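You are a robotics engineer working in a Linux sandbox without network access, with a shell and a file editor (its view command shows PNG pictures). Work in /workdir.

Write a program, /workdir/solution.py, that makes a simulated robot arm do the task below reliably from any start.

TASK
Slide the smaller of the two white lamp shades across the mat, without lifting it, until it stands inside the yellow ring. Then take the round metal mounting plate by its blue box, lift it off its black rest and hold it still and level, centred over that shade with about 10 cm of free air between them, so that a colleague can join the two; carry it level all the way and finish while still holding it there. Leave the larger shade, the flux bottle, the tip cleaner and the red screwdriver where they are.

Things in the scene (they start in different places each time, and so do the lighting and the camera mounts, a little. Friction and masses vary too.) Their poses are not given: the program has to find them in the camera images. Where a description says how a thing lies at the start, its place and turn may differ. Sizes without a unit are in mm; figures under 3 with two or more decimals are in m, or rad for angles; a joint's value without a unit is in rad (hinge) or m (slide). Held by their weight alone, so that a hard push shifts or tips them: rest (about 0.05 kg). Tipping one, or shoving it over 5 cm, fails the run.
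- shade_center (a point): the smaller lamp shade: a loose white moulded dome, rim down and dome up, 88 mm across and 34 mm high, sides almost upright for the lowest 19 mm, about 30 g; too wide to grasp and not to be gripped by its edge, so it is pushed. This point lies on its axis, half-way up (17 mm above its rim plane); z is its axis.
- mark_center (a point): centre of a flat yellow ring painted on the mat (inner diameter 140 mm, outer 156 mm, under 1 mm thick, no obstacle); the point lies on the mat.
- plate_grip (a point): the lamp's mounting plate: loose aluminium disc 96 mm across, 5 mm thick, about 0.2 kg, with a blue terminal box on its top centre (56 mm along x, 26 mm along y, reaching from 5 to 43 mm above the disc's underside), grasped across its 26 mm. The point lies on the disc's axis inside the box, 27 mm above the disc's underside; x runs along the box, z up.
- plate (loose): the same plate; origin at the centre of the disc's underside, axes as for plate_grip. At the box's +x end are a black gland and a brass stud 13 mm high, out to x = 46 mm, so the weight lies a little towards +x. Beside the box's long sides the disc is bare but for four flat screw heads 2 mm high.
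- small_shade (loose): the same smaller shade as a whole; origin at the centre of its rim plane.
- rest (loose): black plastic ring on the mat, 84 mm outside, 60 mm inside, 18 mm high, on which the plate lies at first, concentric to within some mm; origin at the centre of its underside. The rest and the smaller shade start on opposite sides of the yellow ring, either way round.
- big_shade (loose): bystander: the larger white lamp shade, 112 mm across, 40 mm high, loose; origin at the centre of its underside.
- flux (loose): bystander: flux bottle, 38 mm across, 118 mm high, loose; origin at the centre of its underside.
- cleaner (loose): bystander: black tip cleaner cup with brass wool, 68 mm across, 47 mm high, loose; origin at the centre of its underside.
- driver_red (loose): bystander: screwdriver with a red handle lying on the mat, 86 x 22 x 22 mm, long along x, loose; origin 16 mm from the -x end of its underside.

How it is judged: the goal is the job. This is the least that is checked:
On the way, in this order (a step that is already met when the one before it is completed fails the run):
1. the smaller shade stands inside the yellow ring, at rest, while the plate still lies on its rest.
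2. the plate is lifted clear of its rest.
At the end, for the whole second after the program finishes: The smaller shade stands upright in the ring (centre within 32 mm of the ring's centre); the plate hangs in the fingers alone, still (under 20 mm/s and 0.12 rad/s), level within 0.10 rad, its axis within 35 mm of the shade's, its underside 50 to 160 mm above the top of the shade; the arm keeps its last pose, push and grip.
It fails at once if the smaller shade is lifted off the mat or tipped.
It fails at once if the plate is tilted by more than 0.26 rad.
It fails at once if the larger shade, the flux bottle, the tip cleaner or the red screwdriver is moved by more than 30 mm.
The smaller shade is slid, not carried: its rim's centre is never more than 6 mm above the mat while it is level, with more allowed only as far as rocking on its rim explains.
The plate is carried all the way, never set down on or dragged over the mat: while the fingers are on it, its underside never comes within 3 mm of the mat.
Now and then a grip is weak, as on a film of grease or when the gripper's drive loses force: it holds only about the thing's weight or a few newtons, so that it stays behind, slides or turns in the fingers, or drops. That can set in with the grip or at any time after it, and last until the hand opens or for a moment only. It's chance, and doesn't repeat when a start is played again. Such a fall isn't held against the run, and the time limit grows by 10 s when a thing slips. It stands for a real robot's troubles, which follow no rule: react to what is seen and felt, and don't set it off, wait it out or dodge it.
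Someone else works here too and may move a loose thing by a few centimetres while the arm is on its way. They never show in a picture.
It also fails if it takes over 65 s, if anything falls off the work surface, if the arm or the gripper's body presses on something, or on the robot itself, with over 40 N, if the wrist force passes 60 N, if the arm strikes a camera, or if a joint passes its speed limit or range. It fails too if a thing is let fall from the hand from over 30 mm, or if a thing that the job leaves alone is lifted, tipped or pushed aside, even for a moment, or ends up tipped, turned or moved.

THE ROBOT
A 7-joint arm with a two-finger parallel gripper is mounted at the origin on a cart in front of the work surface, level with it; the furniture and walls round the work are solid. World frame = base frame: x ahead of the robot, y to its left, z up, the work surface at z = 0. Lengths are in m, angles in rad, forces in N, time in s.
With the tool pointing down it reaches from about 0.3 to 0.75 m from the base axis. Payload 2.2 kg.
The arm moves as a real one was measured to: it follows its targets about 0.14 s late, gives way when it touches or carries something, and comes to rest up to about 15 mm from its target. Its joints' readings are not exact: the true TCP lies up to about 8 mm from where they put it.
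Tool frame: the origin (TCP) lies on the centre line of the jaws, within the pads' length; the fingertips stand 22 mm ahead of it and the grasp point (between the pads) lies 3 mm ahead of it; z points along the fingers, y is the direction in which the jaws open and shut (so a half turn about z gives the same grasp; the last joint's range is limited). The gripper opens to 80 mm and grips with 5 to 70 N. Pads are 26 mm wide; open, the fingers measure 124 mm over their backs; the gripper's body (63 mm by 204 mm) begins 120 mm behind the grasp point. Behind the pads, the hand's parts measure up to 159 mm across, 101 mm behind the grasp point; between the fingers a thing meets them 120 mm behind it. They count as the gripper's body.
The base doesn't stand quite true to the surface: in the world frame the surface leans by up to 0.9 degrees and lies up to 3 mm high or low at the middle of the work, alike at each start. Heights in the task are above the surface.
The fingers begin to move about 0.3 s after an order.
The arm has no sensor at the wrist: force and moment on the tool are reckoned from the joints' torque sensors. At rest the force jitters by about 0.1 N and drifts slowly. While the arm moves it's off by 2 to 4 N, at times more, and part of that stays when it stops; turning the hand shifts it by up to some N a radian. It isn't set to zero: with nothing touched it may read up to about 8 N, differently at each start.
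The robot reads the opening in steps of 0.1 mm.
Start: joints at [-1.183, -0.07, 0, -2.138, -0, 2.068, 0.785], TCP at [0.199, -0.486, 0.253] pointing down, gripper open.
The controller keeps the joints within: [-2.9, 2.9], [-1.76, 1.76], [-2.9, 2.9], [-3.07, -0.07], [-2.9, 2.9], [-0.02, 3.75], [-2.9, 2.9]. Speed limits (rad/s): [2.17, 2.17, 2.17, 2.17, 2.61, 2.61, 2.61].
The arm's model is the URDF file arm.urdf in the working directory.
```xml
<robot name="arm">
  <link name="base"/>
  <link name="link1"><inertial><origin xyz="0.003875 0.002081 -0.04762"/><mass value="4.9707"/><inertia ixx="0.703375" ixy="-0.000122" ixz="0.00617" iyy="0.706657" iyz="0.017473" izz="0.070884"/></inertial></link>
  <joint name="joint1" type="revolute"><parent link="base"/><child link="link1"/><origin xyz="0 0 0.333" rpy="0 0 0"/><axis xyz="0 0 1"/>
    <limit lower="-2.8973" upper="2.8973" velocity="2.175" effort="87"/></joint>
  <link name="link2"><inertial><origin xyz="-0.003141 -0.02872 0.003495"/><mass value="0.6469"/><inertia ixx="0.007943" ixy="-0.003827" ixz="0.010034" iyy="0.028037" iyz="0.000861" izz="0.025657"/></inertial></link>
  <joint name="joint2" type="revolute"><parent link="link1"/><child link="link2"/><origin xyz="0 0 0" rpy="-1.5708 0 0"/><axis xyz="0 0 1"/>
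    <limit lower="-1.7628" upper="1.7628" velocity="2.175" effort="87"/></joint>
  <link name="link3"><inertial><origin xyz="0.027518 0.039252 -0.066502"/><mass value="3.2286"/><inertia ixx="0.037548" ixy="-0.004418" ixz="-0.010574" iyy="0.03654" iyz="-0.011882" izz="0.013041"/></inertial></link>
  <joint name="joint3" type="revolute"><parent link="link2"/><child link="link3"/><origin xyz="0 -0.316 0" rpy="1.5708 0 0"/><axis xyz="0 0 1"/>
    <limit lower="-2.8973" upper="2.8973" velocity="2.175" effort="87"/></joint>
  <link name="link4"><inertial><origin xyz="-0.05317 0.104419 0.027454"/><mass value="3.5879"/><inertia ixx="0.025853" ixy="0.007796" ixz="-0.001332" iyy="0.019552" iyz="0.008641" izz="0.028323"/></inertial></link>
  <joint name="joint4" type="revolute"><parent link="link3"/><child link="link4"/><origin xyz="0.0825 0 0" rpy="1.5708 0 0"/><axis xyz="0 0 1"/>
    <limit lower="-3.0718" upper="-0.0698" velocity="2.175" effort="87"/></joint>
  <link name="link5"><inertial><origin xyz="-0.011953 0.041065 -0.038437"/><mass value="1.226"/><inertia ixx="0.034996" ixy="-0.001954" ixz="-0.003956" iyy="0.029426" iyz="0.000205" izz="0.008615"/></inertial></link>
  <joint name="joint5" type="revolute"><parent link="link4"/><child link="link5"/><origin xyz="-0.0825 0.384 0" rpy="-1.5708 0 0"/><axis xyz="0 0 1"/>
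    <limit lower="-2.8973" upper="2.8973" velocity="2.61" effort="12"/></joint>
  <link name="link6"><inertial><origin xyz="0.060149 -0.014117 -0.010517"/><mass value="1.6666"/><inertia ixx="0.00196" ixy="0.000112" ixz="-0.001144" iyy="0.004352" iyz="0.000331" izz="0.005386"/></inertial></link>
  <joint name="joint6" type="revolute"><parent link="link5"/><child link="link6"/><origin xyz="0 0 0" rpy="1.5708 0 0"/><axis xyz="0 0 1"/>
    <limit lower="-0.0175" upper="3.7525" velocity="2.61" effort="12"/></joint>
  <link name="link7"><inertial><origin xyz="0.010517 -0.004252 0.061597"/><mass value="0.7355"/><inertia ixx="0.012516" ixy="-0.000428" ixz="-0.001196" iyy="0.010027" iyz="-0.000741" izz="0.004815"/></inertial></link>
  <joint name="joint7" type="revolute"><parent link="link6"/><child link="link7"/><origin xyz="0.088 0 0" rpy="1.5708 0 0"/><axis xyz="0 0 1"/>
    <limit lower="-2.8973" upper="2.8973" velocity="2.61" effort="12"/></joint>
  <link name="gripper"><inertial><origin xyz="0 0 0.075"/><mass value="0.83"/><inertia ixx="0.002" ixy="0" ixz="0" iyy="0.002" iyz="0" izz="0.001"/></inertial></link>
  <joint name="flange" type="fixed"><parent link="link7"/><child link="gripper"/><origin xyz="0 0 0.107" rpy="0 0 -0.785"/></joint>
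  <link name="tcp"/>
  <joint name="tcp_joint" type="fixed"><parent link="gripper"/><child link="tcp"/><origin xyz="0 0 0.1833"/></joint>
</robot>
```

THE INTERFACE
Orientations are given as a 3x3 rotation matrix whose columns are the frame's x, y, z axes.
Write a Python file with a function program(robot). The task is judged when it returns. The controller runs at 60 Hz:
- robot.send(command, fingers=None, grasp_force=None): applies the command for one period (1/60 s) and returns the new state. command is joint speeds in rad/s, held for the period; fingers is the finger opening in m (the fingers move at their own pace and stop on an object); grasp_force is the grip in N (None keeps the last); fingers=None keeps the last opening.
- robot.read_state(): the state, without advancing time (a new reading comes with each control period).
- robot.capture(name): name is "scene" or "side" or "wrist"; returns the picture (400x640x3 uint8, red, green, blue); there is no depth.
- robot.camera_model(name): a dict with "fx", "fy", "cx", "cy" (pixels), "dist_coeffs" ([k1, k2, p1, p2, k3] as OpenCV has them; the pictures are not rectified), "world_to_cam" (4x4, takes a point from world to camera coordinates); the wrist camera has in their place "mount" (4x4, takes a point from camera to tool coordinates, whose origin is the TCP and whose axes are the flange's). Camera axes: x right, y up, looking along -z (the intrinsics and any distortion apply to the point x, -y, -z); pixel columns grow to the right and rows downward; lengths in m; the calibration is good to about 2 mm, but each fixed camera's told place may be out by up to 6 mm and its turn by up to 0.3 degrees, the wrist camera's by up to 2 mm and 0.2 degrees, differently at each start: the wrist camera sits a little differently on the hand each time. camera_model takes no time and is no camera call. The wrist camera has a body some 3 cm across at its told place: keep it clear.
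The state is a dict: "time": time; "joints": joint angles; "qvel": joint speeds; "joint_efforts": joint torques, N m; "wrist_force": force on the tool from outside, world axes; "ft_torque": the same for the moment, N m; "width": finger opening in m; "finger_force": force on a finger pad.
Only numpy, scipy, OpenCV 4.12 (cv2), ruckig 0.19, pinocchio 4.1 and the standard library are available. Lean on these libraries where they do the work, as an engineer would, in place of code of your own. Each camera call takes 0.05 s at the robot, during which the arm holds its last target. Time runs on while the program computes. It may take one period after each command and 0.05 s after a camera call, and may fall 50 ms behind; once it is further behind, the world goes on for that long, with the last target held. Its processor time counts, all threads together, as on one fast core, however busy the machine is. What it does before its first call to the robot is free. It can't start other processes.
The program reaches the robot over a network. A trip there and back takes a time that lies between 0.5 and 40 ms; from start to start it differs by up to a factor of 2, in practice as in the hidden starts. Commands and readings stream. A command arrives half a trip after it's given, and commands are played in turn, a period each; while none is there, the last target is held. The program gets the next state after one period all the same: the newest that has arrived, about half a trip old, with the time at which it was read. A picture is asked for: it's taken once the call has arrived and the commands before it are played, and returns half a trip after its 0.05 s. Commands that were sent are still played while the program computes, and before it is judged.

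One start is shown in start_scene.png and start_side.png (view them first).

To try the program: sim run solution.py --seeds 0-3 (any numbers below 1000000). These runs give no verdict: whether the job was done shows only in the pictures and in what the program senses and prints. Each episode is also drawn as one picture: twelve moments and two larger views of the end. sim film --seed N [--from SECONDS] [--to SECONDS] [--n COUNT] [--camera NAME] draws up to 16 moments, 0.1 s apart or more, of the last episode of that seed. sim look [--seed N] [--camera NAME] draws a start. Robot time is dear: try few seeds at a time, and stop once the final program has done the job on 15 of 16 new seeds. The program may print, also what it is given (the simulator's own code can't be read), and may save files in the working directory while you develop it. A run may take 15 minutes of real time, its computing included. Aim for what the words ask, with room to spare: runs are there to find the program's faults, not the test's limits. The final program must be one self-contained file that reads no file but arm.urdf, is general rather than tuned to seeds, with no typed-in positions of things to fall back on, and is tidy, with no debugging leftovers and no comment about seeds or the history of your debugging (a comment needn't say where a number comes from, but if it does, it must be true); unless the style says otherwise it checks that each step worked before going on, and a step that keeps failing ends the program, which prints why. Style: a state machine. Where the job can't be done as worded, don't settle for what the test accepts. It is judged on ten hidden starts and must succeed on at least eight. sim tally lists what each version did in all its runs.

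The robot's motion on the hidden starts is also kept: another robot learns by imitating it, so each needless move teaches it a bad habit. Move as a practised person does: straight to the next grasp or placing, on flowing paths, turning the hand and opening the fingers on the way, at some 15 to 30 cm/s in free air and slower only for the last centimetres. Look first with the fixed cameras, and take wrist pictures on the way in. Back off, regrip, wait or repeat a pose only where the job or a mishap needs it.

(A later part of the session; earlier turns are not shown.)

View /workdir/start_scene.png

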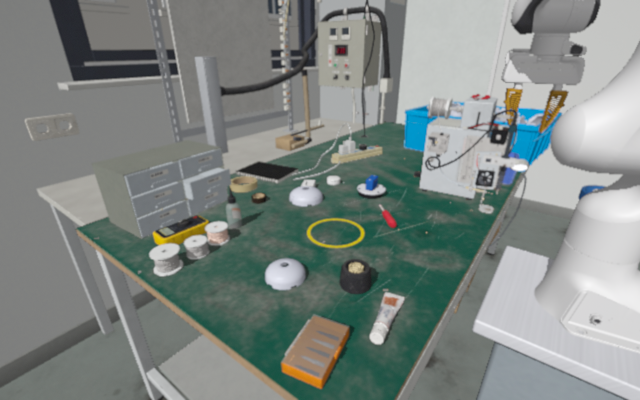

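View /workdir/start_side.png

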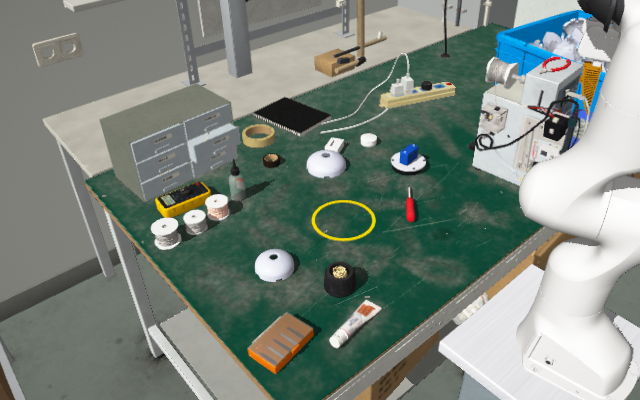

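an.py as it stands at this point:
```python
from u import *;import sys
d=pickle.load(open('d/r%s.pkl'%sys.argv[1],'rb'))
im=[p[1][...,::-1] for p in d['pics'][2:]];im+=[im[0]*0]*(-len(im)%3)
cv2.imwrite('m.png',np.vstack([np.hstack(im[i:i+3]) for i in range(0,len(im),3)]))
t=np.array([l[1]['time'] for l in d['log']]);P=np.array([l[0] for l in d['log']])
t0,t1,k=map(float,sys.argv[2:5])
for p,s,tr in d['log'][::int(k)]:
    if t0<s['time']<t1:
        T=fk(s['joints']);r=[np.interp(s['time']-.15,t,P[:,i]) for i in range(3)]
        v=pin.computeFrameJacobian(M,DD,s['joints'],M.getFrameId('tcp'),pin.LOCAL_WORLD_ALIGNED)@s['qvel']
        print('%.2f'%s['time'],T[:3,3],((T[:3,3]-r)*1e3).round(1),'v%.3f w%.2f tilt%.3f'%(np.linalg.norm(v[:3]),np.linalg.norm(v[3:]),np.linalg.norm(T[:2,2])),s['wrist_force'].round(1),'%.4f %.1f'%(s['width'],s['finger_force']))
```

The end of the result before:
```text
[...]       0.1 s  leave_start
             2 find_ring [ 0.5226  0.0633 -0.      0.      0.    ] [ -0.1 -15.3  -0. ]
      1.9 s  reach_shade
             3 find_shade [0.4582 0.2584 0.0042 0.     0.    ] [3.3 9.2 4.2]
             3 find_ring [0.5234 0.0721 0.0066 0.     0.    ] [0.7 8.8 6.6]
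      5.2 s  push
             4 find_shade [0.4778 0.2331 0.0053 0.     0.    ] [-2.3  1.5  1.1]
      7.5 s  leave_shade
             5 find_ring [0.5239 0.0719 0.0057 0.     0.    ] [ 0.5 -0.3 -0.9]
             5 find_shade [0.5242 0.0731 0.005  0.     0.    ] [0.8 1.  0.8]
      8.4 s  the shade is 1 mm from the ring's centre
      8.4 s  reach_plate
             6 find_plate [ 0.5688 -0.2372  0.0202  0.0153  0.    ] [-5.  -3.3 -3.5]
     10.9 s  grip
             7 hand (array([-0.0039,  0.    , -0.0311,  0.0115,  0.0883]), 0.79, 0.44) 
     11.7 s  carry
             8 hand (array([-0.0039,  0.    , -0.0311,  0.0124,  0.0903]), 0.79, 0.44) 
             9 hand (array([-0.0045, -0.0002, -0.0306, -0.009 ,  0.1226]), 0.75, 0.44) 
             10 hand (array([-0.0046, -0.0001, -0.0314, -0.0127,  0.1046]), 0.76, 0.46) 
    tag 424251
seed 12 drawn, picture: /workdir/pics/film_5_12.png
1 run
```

```bash
cd /workdir; python3 an.py 420105 2.8 4.6 4; cp m.png m2.png; python3 an.py 424251 0 20 8
```

View /workdir/m.png

View /workdir/m2.png

View /workdir/pics/film_4_9.png

```text
2.86 [ 0.3988 -0.2285  0.2762] [ 0.1 -1.8 -3.3] v0.309 w0.23 tilt0.003 [-1.4  2.2 -0.8] 0.0500 0.0
2.92 [ 0.4005 -0.2295  0.2562] [-0.  -1.7 -4.7] v0.293 w0.22 tilt0.006 [-1.5  2.6 -1.6] 0.0500 0.0
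2.99 [ 0.4019 -0.2303  0.2373] [-0.3 -1.6 -5.1] v0.276 w0.22 tilt0.007 [-0.5  2.5 -1. ] 0.0500 0.0
3.06 [ 0.4033 -0.2311  0.2195] [-0.7 -1.3 -4.4] v0.262 w0.22 tilt0.007 [-2.1  1.6 -1. ] 0.0500 0.0
3.12 [ 0.4047 -0.2319  0.2024] [-1.2 -1.1 -2.9] v0.253 w0.23 tilt0.005 [-1.5  2.8 -1.5] 0.0500 0.0
3.19 [ 0.4061 -0.2328  0.1858] [-1.6 -0.9 -1. ] v0.249 w0.23 tilt0.003 [-1.6  2.1 -0.9] 0.0500 0.0
3.26 [ 0.4075 -0.2335  0.1693] [-1.9 -0.7  1.1] v0.247 w0.22 tilt0.001 [-2.5  1.9 -0.8] 0.0500 0.0
3.38 [ 0.4099 -0.2342  0.1401] [-2.7  0.4  4. ] v0.208 w0.16 tilt0.001 [-1.8  0.6 -1.9] 0.0500 0.0
3.45 [ 0.4106 -0.2341  0.1281] [-3.2  1.2  4.6] v0.154 w0.12 tilt0.005 [-1.8  2.2 -2.6] 0.0500 0.0
3.52 [ 0.4118 -0.2345  0.1192] [-2.3  1.  -1.1] v0.117 w0.08 tilt0.007 [-0.7  2.6 -1. ] 0.0500 0.0
3.58 [ 0.4127 -0.2349  0.1126] [-1.7  1.  -1.5] v0.081 w0.01 tilt0.008 [-1.6  2.  -1.2] 0.0500 0.0
3.65 [ 0.4127 -0.235   0.1084] [-0.   1.7 -1.6] v0.045 w0.01 tilt0.009 [-1.4  2.8 -1.5] 0.0500 0.0
3.72 [ 0.4113 -0.2352  0.1063] [ 3.1  2.8 -2.5] v0.036 w0.05 tilt0.009 [-2.   2.1 -0.3] 0.0500 0.0
3.78 [ 0.4091 -0.2366  0.1047] [ 6.8  2.9 -3.9] v0.057 w0.10 tilt0.008 [-1.   1.9 -1.7] 0.0500 0.0
3.85 [ 0.4061 -0.2389  0.1027] [ 9.1  2.  -4.9] v0.069 w0.12 tilt0.007 [-0.9  1.7 -0.8] 0.0500 0.0
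3.92 [ 0.4028 -0.2413  0.1003] [ 8.9  0.4 -4.7] v0.071 w0.12 tilt0.005 [-1.5  1.2 -0.8] 0.0500 0.0
3.98 [ 0.3995 -0.2431  0.0973] [ 6.3 -1.1 -3.1] v0.072 w0.11 tilt0.002 [-1.4  2.9 -1.1] 0.0500 0.0
4.05 [ 0.3962 -0.2439  0.0938] [ 3.  -2.  -0.3] v0.068 w0.10 tilt0.002 [-2.1  5.7  2.7] 0.0500 0.0
4.12 [ 0.3957 -0.2433  0.0912] [ 2.5 -1.3  5. ] v0.044 w0.13 tilt0.011 [-1.1  6.7  3.1] 0.0500 0.0
4.18 [ 0.3949 -0.2416  0.0884] [ 1.7  0.4 10.9] v0.057 w0.02 tilt0.016 [-2.3  5.8  2.9] 0.0500 0.0
4.25 [ 0.3931 -0.2397  0.0859] [-0.1  2.2 14.8] v0.058 w0.07 tilt0.015 [-1.4  4.6  1.9] 0.0500 0.0
4.32 [ 0.3906 -0.2384  0.0836] [-2.6  3.5 12. ] v0.047 w0.11 tilt0.010 [-2.   2.7 -0.2] 0.0500 0.0
4.38 [ 0.3891 -0.2386  0.0822] [-4.1  3.3  7.7] v0.020 w0.06 tilt0.007 [-1.7  6.1  0. ] 0.0500 0.0
4.45 [ 0.3883 -0.2384  0.0821] [-4.9  3.5  1. ] v0.015 w0.10 tilt0.003 [-2.6  4.6 -1.5] 0.0500 0.0
4.52 [ 0.3875 -0.238   0.0839] [-5.6  3.9 -8. ] v0.054 w0.18 tilt0.006 [-2.7  6.3 -2.8] 0.0500 0.0
4.58 [ 0.3874 -0.2379  0.09  ] [ -5.8   4.  -16.8] v0.147 w0.08 tilt0.017 [-3.8  2.9 -3.4] 0.0500 0.0
0.25 [ 0.1985 -0.486   0.2533] [-0. -0. -0.] v0.000 w0.00 tilt0.000 [ 1.8  1.6 -0.4] 0.0805 0.0
0.38 [ 0.1985 -0.486   0.2533] [-0. -0. -0.] v0.000 w0.00 tilt0.000 [ 1.8  1.6 -0.6] 0.0805 0.0
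0.52 [ 0.1985 -0.486   0.2536] [ 0.  -0.  -2.1] v0.015 w0.03 tilt0.000 [ 1.8  1.5 -1.3] 0.0805 0.0
0.65 [ 0.1984 -0.4858  0.2628] [-0.1  0.2 -8.3] v0.138 w0.06 tilt0.007 [ 0.2  2.4 -2.7] 0.0805 0.0
0.78 [ 0.1986 -0.4863  0.2919] [  0.1  -0.3 -10.1] v0.290 w0.02 tilt0.011 [-0.1  1.5 -2.2] 0.0805 0.0
0.92 [ 0.1985 -0.4858  0.3356] [-0.1  0.1 -3.6] v0.348 w0.08 tilt0.004 [ 0.8  1.3 -1.3] 0.0805 0.0
1.05 [ 0.1983 -0.4818  0.3782] [-1.   2.7  4.2] v0.276 w0.19 tilt0.008 [-0.8  0.2  0.7] 0.0805 0.0
1.18 [ 0.2046 -0.4709  0.4035] [-1.4  2.1  7.8] v0.179 w0.62 tilt0.013 [-1.4  1.2  0.4] 0.0751 0.0
1.32 [ 0.222  -0.4512  0.4101] [ 1.4 -3.6  8.2] v0.243 w0.95 tilt0.006 [0.7 0.4 1. ] 0.0623 0.0
1.45 [ 0.2457 -0.4236  0.4067] [ 6.7 -8.   4.7] v0.300 w1.08 tilt0.005 [ 0.8  0.9 -0. ] 0.0514 0.0
1.58 [ 0.2664 -0.3887  0.4014] [ 8.8 -5.6 -0.6] v0.308 w1.12 tilt0.017 [ 1.2  0.5 -0.3] 0.0501 0.0
1.72 [ 0.2819 -0.3516  0.3994] [ 5.8 -0.8 -2.6] v0.295 w1.11 tilt0.019 [ 1.3  1.4 -1.1] 0.0500 0.0
1.85 [ 0.2949 -0.3155  0.4003] [ 0.2  2.9 -1.7] v0.281 w1.10 tilt0.013 [1.7 0.9 0.3] 0.0500 0.0
2.04 [ 0.3127 -0.2722  0.4019] [-7.9  1.3 -0.1] v0.188 w0.81 tilt0.003 [0.4 0.8 0.2] 0.0500 0.0
2.17 [ 0.3255 -0.249   0.4006] [-6.1  4.7 -1.1] v0.218 w0.99 tilt0.006 [-0.1  1.2  0.9] 0.0500 0.0
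2.31 [ 0.3419 -0.2226  0.3946] [-4.1 -0.8 -2.4] v0.255 w1.06 tilt0.004 [1.1 0.1 1. ] 0.0500 0.0
2.44 [ 0.3557 -0.1926  0.3819] [ 1.7 -2.6 -2.5] v0.277 w1.12 tilt0.002 [ 2.6  0.4 -0.3] 0.0500 0.0
2.58 [ 0.3634 -0.1599  0.3645] [ 5.7 -2.1 -2. ] v0.288 w1.15 tilt0.008 [1.4 0.3 0.9] 0.0500 0.0
2.71 [ 0.3661 -0.1263  0.3462] [ 5.1 -0.8 -1.9] v0.287 w1.16 tilt0.009 [ 2.3  0.5 -0.8] 0.0500 0.0
2.84 [ 0.3664 -0.093   0.3282] [ 2.   0.2 -1.4] v0.280 w1.16 tilt0.005 [ 2.9  0.8 -0.1] 0.0500 0.0
2.98 [ 0.3666 -0.0605  0.3104] [-1.2  0.4 -0.8] v0.276 w1.16 tilt0.002 [1.6 0.6 0. ] 0.0500 0.0
3.11 [ 0.368  -0.0286  0.2924] [-3.1  0.  -0.4] v0.272 w1.16 tilt0.008 [1.8 1.5 0.2] 0.0500 0.0
3.24 [0.3689 0.0032 0.2761] [-5.5 -0.5  1.8] v0.265 w1.16 tilt0.017 [ 2.1  0.3 -0.1] 0.0500 0.0
3.38 [0.3707 0.035  0.2607] [-7.1 -1.   4.8] v0.267 w1.16 tilt0.024 [ 2.8  1.6 -1.3] 0.0500 0.0
3.51 [0.3749 0.0668 0.2434] [-6.2 -1.4  6. ] v0.281 w1.16 tilt0.024 [ 1.5  2.5 -0.1] 0.0500 0.0
3.64 [0.3799 0.0988 0.2219] [-4.6 -1.8  2.9] v0.301 w1.16 tilt0.018 [2.7 1.6 0.4] 0.0500 0.0
3.77 [0.3831 0.1305 0.198 ] [-4.7 -2.4 -2.6] v0.294 w1.16 tilt0.007 [ 2.9  1.6 -0.7] 0.0500 0.0
3.91 [0.3875 0.1627 0.1774] [-3.7 -2.4 -4.8] v0.285 w1.16 tilt0.002 [ 1.9  0.9 -0.9] 0.0500 0.0
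4.04 [0.3929 0.1956 0.1599] [-1.6 -1.8 -3.8] v0.281 w1.16 tilt0.005 [3.  2.7 0.2] 0.0500 0.0
4.17 [0.3979 0.2286 0.1433] [ 0.  -1.1 -2. ] v0.278 w1.14 tilt0.005 [ 2.4  2.1 -0.4] 0.0500 0.0
4.37 [0.4022 0.27   0.1198] [-0.1 -2.3 -1.3] v0.187 w0.59 tilt0.009 [ 2.4  4.3 -1.3] 0.0500 0.0
4.50 [0.4045 0.2857 0.1085] [ 1.   2.6 -6.4] v0.112 w0.42 tilt0.013 [ 1.6  4.2 -1.5] 0.0500 0.0
4.63 [0.4079 0.2953 0.1028] [ 2.2  0.5 -5.3] v0.069 w0.11 tilt0.010 [ 2.3  3.3 -1.3] 0.0500 0.0
4.77 [0.4106 0.3002 0.0974] [ 2.6 -0.7 -1.4] v0.061 w0.05 tilt0.003 [2.8 3.9 0.4] 0.0500 0.0
4.90 [0.4124 0.302  0.0872] [4.3 0.6 4.1] v0.100 w0.02 tilt0.002 [1.7 2.5 0.3] 0.0500 0.0
5.03 [0.4134 0.3028 0.0711] [5.3 1.3 5.3] v0.141 w0.01 tilt0.003 [2.3 3.1 0.7] 0.0500 0.0
5.17 [0.4123 0.3021 0.0516] [4.2 0.7 2.1] v0.142 w0.04 tilt0.001 [ 2.   3.2 -0.4] 0.0500 0.0
5.30 [0.4101 0.3011 0.0364] [ 2.  -0.3 -3. ] v0.084 w0.03 tilt0.006 [ 2.1  3.4 -1.6] 0.0500 0.0
5.43 [0.4094 0.3008 0.0306] [ 1.1 -0.4 -5.7] v0.007 w0.01 tilt0.007 [ 2.1  2.5 -0.3] 0.0500 0.0
5.57 [0.4105 0.3008 0.0308] [-1.2  2.5 -5.4] v0.020 w0.04 tilt0.004 [ 1.9  3.1 -0.2] 0.0500 0.0
5.70 [0.4159 0.2955 0.0314] [-4.8  4.9 -4.9] v0.101 w0.34 tilt0.002 [ 1.2  4.2 -1.5] 0.0500 0.0
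5.83 [0.4303 0.2846 0.0349] [-4.9  2.3 -1.5] v0.167 w0.61 tilt0.008 [ 2.4  2.6 -0.2] 0.0500 0.0
5.97 [0.4476 0.2705 0.0403] [-2.2 -2.4  3.9] v0.171 w0.72 tilt0.014 [3.6 3.6 0.2] 0.0500 0.0
6.16 [0.4672 0.2537 0.0447] [-0.2 -5.2  8.1] v0.094 w0.60 tilt0.013 [1.7 1.6 0.4] 0.0500 0.0
6.29 [0.4764 0.2462 0.0428] [ 0.3 -4.2  6.2] v0.094 w0.68 tilt0.009 [2.  3.2 0.3] 0.0500 0.3
6.42 [0.4864 0.2374 0.0393] [-1.   0.1  2.6] v0.113 w0.67 tilt0.004 [3.  2.7 0.2] 0.0500 0.6
6.56 [0.4969 0.225  0.0361] [-0.4  2.  -0.7] v0.134 w0.63 tilt0.002 [1.3 2.4 0.5] 0.0500 0.5
6.69 [0.5065 0.2089 0.0342] [ 1.1  1.1 -2.7] v0.147 w0.58 tilt0.002 [2.8 2.4 0.4] 0.0500 0.2
6.83 [0.5141 0.1911 0.0337] [ 2.1 -0.7 -3.3] v0.142 w0.50 tilt0.003 [ 2.6  2.6 -0.2] 0.0500 0.2
6.96 [0.5201 0.1741 0.0337] [ 3.  -1.1 -3.4] v0.128 w0.42 tilt0.003 [4.3 3.4 0.2] 0.0500 0.2
7.09 [0.525  0.1584 0.0337] [ 4.3  0.1 -3.5] v0.121 w0.34 tilt0.003 [3.5 1.5 0.2] 0.0500 0.2
7.22 [0.5293 0.1433 0.0336] [ 6.1  2.1 -3.6] v0.114 w0.26 tilt0.003 [1.9 2.8 0.2] 0.0500 0.2
7.36 [0.5313 0.1301 0.0331] [ 6.8  2.7 -4.3] v0.083 w0.15 tilt0.005 [2.9 1.7 0.7] 0.0500 0.2
7.49 [0.5297 0.1224 0.0332] [ 4.9  1.4 -4.2] v0.040 w0.05 tilt0.008 [ 2.5  1.  -0.3] 0.0500 0.1
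7.62 [0.526  0.1206 0.0347] [ 1.1  0.5 -2.7] v0.033 w0.01 tilt0.009 [3.3 1.7 0. ] 0.0500 0.0
7.76 [0.5228 0.1213 0.0369] [-2.1  1.2 -0.5] v0.024 w0.02 tilt0.009 [ 2.8  1.8 -0.7] 0.0500 0.0
7.89 [0.5218 0.1222 0.0389] [-3.1  1.3  1.5] v0.015 w0.03 tilt0.006 [ 3.2  0.8 -0.4] 0.0500 0.0
8.03 [0.5221 0.1246 0.0396] [-3.  -1.3  2.2] v0.022 w0.02 tilt0.004 [3.  1.1 0.1] 0.0500 0.0
8.16 [0.5228 0.1277 0.0425] [-2.4 -3.4  0.3] v0.056 w0.07 tilt0.005 [ 2.9  1.6 -1.6] 0.0500 0.0
8.29 [0.5233 0.1302 0.0557] [-1.9 -1.9 -5.8] v0.159 w0.03 tilt0.006 [ 1.5  1.4 -2.4] 0.0500 0.0
8.48 [0.525  0.1333 0.0952] [-0.3  1.2 -5.8] v0.209 w0.01 tilt0.007 [ 3.   2.8 -1.6] 0.0500 0.0
8.62 [0.5245 0.1318 0.1218] [-0.9  0.7  2.2] v0.181 w0.22 tilt0.007 [1.6 3.  0.9] 0.0500 0.0
8.75 [0.5252 0.1217 0.1386] [-1.8  1.9  5.7] v0.140 w0.63 tilt0.010 [2.3 3.4 0.4] 0.0541 0.0
8.88 [0.5292 0.0972 0.1417] [-1.6  4.7  7.2] v0.250 w1.02 tilt0.008 [ 2.9  3.9 -0.2] 0.0614 0.0
9.02 [0.5341 0.0583 0.1405] [-1.9  2.   6.1] v0.327 w1.20 tilt0.005 [3.1 2.8 0.2] 0.0619 0.0
9.15 [0.5362 0.0144 0.1375] [-5.  -4.9  3.2] v0.322 w1.27 tilt0.002 [ 2.4  1.4 -0.7] 0.0619 0.0
9.28 [ 0.5386 -0.0251  0.1349] [-7.7 -7.5  0.7] v0.273 w1.27 tilt0.004 [ 1.3  1.5 -0.1] 0.0619 0.0
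9.42 [ 0.5454 -0.0586  0.134 ] [-6.2 -4.  -0.1] v0.247 w1.25 tilt0.002 [ 2.3  1.3 -1. ] 0.0619 0.0
9.55 [ 0.5537 -0.0905  0.1339] [-3.1  1.1 -0.1] v0.252 w1.24 tilt0.005 [ 2.2  1.7 -0.9] 0.0619 0.0
9.68 [ 0.5612 -0.1249  0.1339] [-0.8  3.7 -0. ] v0.277 w1.24 tilt0.004 [ 1.9  1.3 -0.6] 0.0619 0.0
9.82 [ 0.5672 -0.1625  0.1338] [ 0.1  3.  -0.1] v0.290 w1.22 tilt0.002 [ 2.2  1.2 -0.8] 0.0619 0.0
9.95 [ 0.5717 -0.1994  0.1332] [-0.5  1.7 -0.6] v0.254 w0.99 tilt0.001 [ 0.9  2.1 -0. ] 0.0619 0.0
10.14 [ 0.576  -0.2314  0.1306] [-0.  -3.3 -3.1] v0.079 w0.37 tilt0.003 [ 2.1 -0.1 -1.2] 0.0619 0.0
10.28 [ 0.5785 -0.2354  0.1288] [ 2.  -1.5 -4.1] v0.021 w0.02 tilt0.004 [ 2.   1.3 -1.4] 0.0619 0.0
10.41 [ 0.5786 -0.2326  0.1255] [ 4.3  3.  -1.2] v0.040 w0.23 tilt0.009 [1.2 1.3 0.7] 0.0619 0.0
10.54 [ 0.5788 -0.2323  0.1173] [6.7 4.7 4.1] v0.094 w0.20 tilt0.009 [1.  0.6 1.1] 0.0619 0.0
10.68 [ 0.5779 -0.233   0.1006] [6.1 4.2 4.6] v0.151 w0.16 tilt0.006 [1.3 1.5 1.5] 0.0619 0.0
10.81 [ 0.5747 -0.2344  0.0794] [2.9 2.8 0.7] v0.162 w0.10 tilt0.005 [1.8 1.  0.7] 0.0619 0.0
10.94 [ 0.5715 -0.2361  0.0609] [-0.3  1.1 -2.8] v0.113 w0.04 tilt0.005 [ 0.7  0.7 -0.8] 0.0619 0.0
11.07 [ 0.5704 -0.2372  0.0513] [-1.5 -0.1 -4.4] v0.033 w0.01 tilt0.005 [ 2.5  1.8 -1.8] 0.0619 0.0
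11.21 [ 0.571  -0.2377  0.0504] [-0.8 -0.5 -3.8] v0.007 w0.03 tilt0.003 [ 1.6  0.3 -1.2] 0.0619 0.0
11.34 [ 0.5716 -0.2379  0.0506] [-0.2 -0.7 -3.6] v0.003 w0.01 tilt0.001 [ 0.9  0.2 -0.4] 0.0551 0.0
11.47 [ 0.5717 -0.238   0.0507] [-0.1 -0.8 -3.5] v0.001 w0.00 tilt0.001 [ 0.9  0.2 -0.1] 0.0421 0.0
11.61 [ 0.572  -0.2381  0.0513] [ 0.2 -0.9 -2.9] v0.007 w0.02 tilt0.001 [ 0.6  2.5 -0.6] 0.0289 0.3
11.80 [ 0.5721 -0.2382  0.0516] [ 0.3 -1.  -2.5] v0.001 w0.00 tilt0.002 [ 1.2  1.9 -1.1] 0.0239 49.9
11.93 [ 0.5722 -0.2382  0.0518] [ 0.4 -1.1 -2.6] v0.006 w0.01 tilt0.002 [ 1.2  1.9 -1.9] 0.0239 49.9
12.07 [ 0.5728 -0.2385  0.0553] [ 1.  -1.3 -4.1] v0.054 w0.00 tilt0.005 [ 1.6  0.9 -3.8] 0.0239 49.9
12.20 [ 0.5722 -0.2382  0.0685] [ 0.4 -1.1 -6. ] v0.146 w0.03 tilt0.002 [ 1.1  0.2 -4.5] 0.0239 49.9
12.39 [ 0.572  -0.2381  0.1014] [ 0.2 -1.  -0.7] v0.172 w0.00 tilt0.003 [ 0.8  1.6 -2.2] 0.0239 49.9
12.53 [ 0.5707 -0.2376  0.1248] [-1.2 -0.5  3.4] v0.179 w0.01 tilt0.002 [ 1.2  0.8 -2.6] 0.0239 49.9
12.66 [ 0.5696 -0.2371  0.1479] [-2.1 -0.2  2.7] v0.161 w0.01 tilt0.001 [ 0.6  1.2 -1.3] 0.0239 49.9
12.79 [ 0.5688 -0.2338  0.1656] [-2.3 -1.8  1.9] v0.116 w0.03 tilt0.003 [ 1.1  0.5 -1.7] 0.0239 49.9
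12.93 [ 0.5707 -0.2213  0.1749] [ 1.7 -4.3  2.8] v0.144 w0.01 tilt0.003 [ 1.6 -0.3 -1.4] 0.0239 49.9
13.06 [ 0.5716 -0.1975  0.1747] [ 5.8 -3.1  1.7] v0.213 w0.10 tilt0.004 [ 2.2  0.2 -2.3] 0.0239 49.9
13.19 [ 0.5679 -0.1687  0.1709] [ 5.5  1.9 -2.2] v0.216 w0.04 tilt0.015 [ 2.4  1.3 -1.9] 0.0239 49.9
13.32 [ 0.5626 -0.1424  0.1688] [ 3.5  4.4 -4.3] v0.188 w0.03 tilt0.015 [ 2.   1.1 -2.2] 0.0239 49.9
13.46 [ 0.5562 -0.1197  0.1696] [ 0.4  3.3 -3.4] v0.168 w0.05 tilt0.010 [ 0.4  1.1 -3. ] 0.0239 49.9
13.59 [ 0.5501 -0.0985  0.1721] [-2.3  0.8 -1. ] v0.166 w0.04 tilt0.004 [ 2.4  0.1 -1.4] 0.0239 49.9
13.72 [ 0.5454 -0.0764  0.174 ] [-3.6 -0.9  1. ] v0.175 w0.02 tilt0.000 [ 0.7 -0.1 -1.3] 0.0239 49.9
13.86 [ 0.5423 -0.0526  0.1744] [-3.4 -0.9  1.3] v0.184 w0.01 tilt0.002 [ 1.3  0.6 -1.6] 0.0239 49.9
13.99 [ 0.54   -0.028   0.1735] [-2.3  0.   0.4] v0.186 w0.01 tilt0.002 [ 1.1  0.6 -1.8] 0.0239 49.9
14.12 [ 0.5379 -0.0035  0.1723] [-1.1  0.7 -0.7] v0.181 w0.01 tilt0.000 [ 1.1  1.4 -1.6] 0.0239 49.9
14.26 [0.5355 0.0203 0.1717] [-0.1  0.8 -1.3] v0.178 w0.00 tilt0.001 [ 2.   0.8 -2.1] 0.0239 49.9
14.39 [0.5327 0.0433 0.172 ] [ 0.4  0.2 -1. ] v0.166 w0.01 tilt0.001 [ 2.   0.7 -1.5] 0.0239 49.9
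14.53 [0.5298 0.0622 0.1728] [ 0.3 -0.3 -0.3] v0.114 w0.01 tilt0.000 [ 0.1  2.4 -2.5] 0.0239 49.9
14.72 [0.5277 0.0729 0.1735] [-0.4 -0.   0.5] v0.005 w0.01 tilt0.001 [ 2.   1.7 -2.1] 0.0239 49.9
14.85 [0.5277 0.0714 0.1735] [-0.4 -1.8  0.5] v0.017 w0.03 tilt0.001 [ 1.8  0.8 -1.5] 0.0239 49.9
14.98 [0.5279 0.0699 0.1735] [-0.2 -3.2  0.5] v0.002 w0.00 tilt0.001 [ 1.4  0.6 -1.8] 0.0239 49.9
15.12 [0.5279 0.07   0.1735] [-0.2 -3.2  0.5] v0.001 w0.00 tilt0.001 [ 1.5  0.7 -1.9] 0.0239 49.9
15.25 [0.5278 0.0703 0.1735] [-0.2 -2.8  0.5] v0.006 w0.01 tilt0.001 [ 0.9  0.4 -2.4] 0.0239 49.9
15.38 [0.5277 0.071  0.1735] [-0.3 -2.2  0.5] v0.004 w0.01 tilt0.001 [ 1.3  0.5 -2.3] 0.0239 49.9
15.52 [0.5277 0.0712 0.1735] [-0.4 -2.   0.5] v0.000 w0.00 tilt0.001 [ 1.6  1.1 -2.2] 0.0239 49.9
15.65 [0.5277 0.0712 0.1735] [-0.4 -2.   0.5] v0.001 w0.00 tilt0.001 [ 1.6  1.2 -2. ] 0.0239 49.9
```

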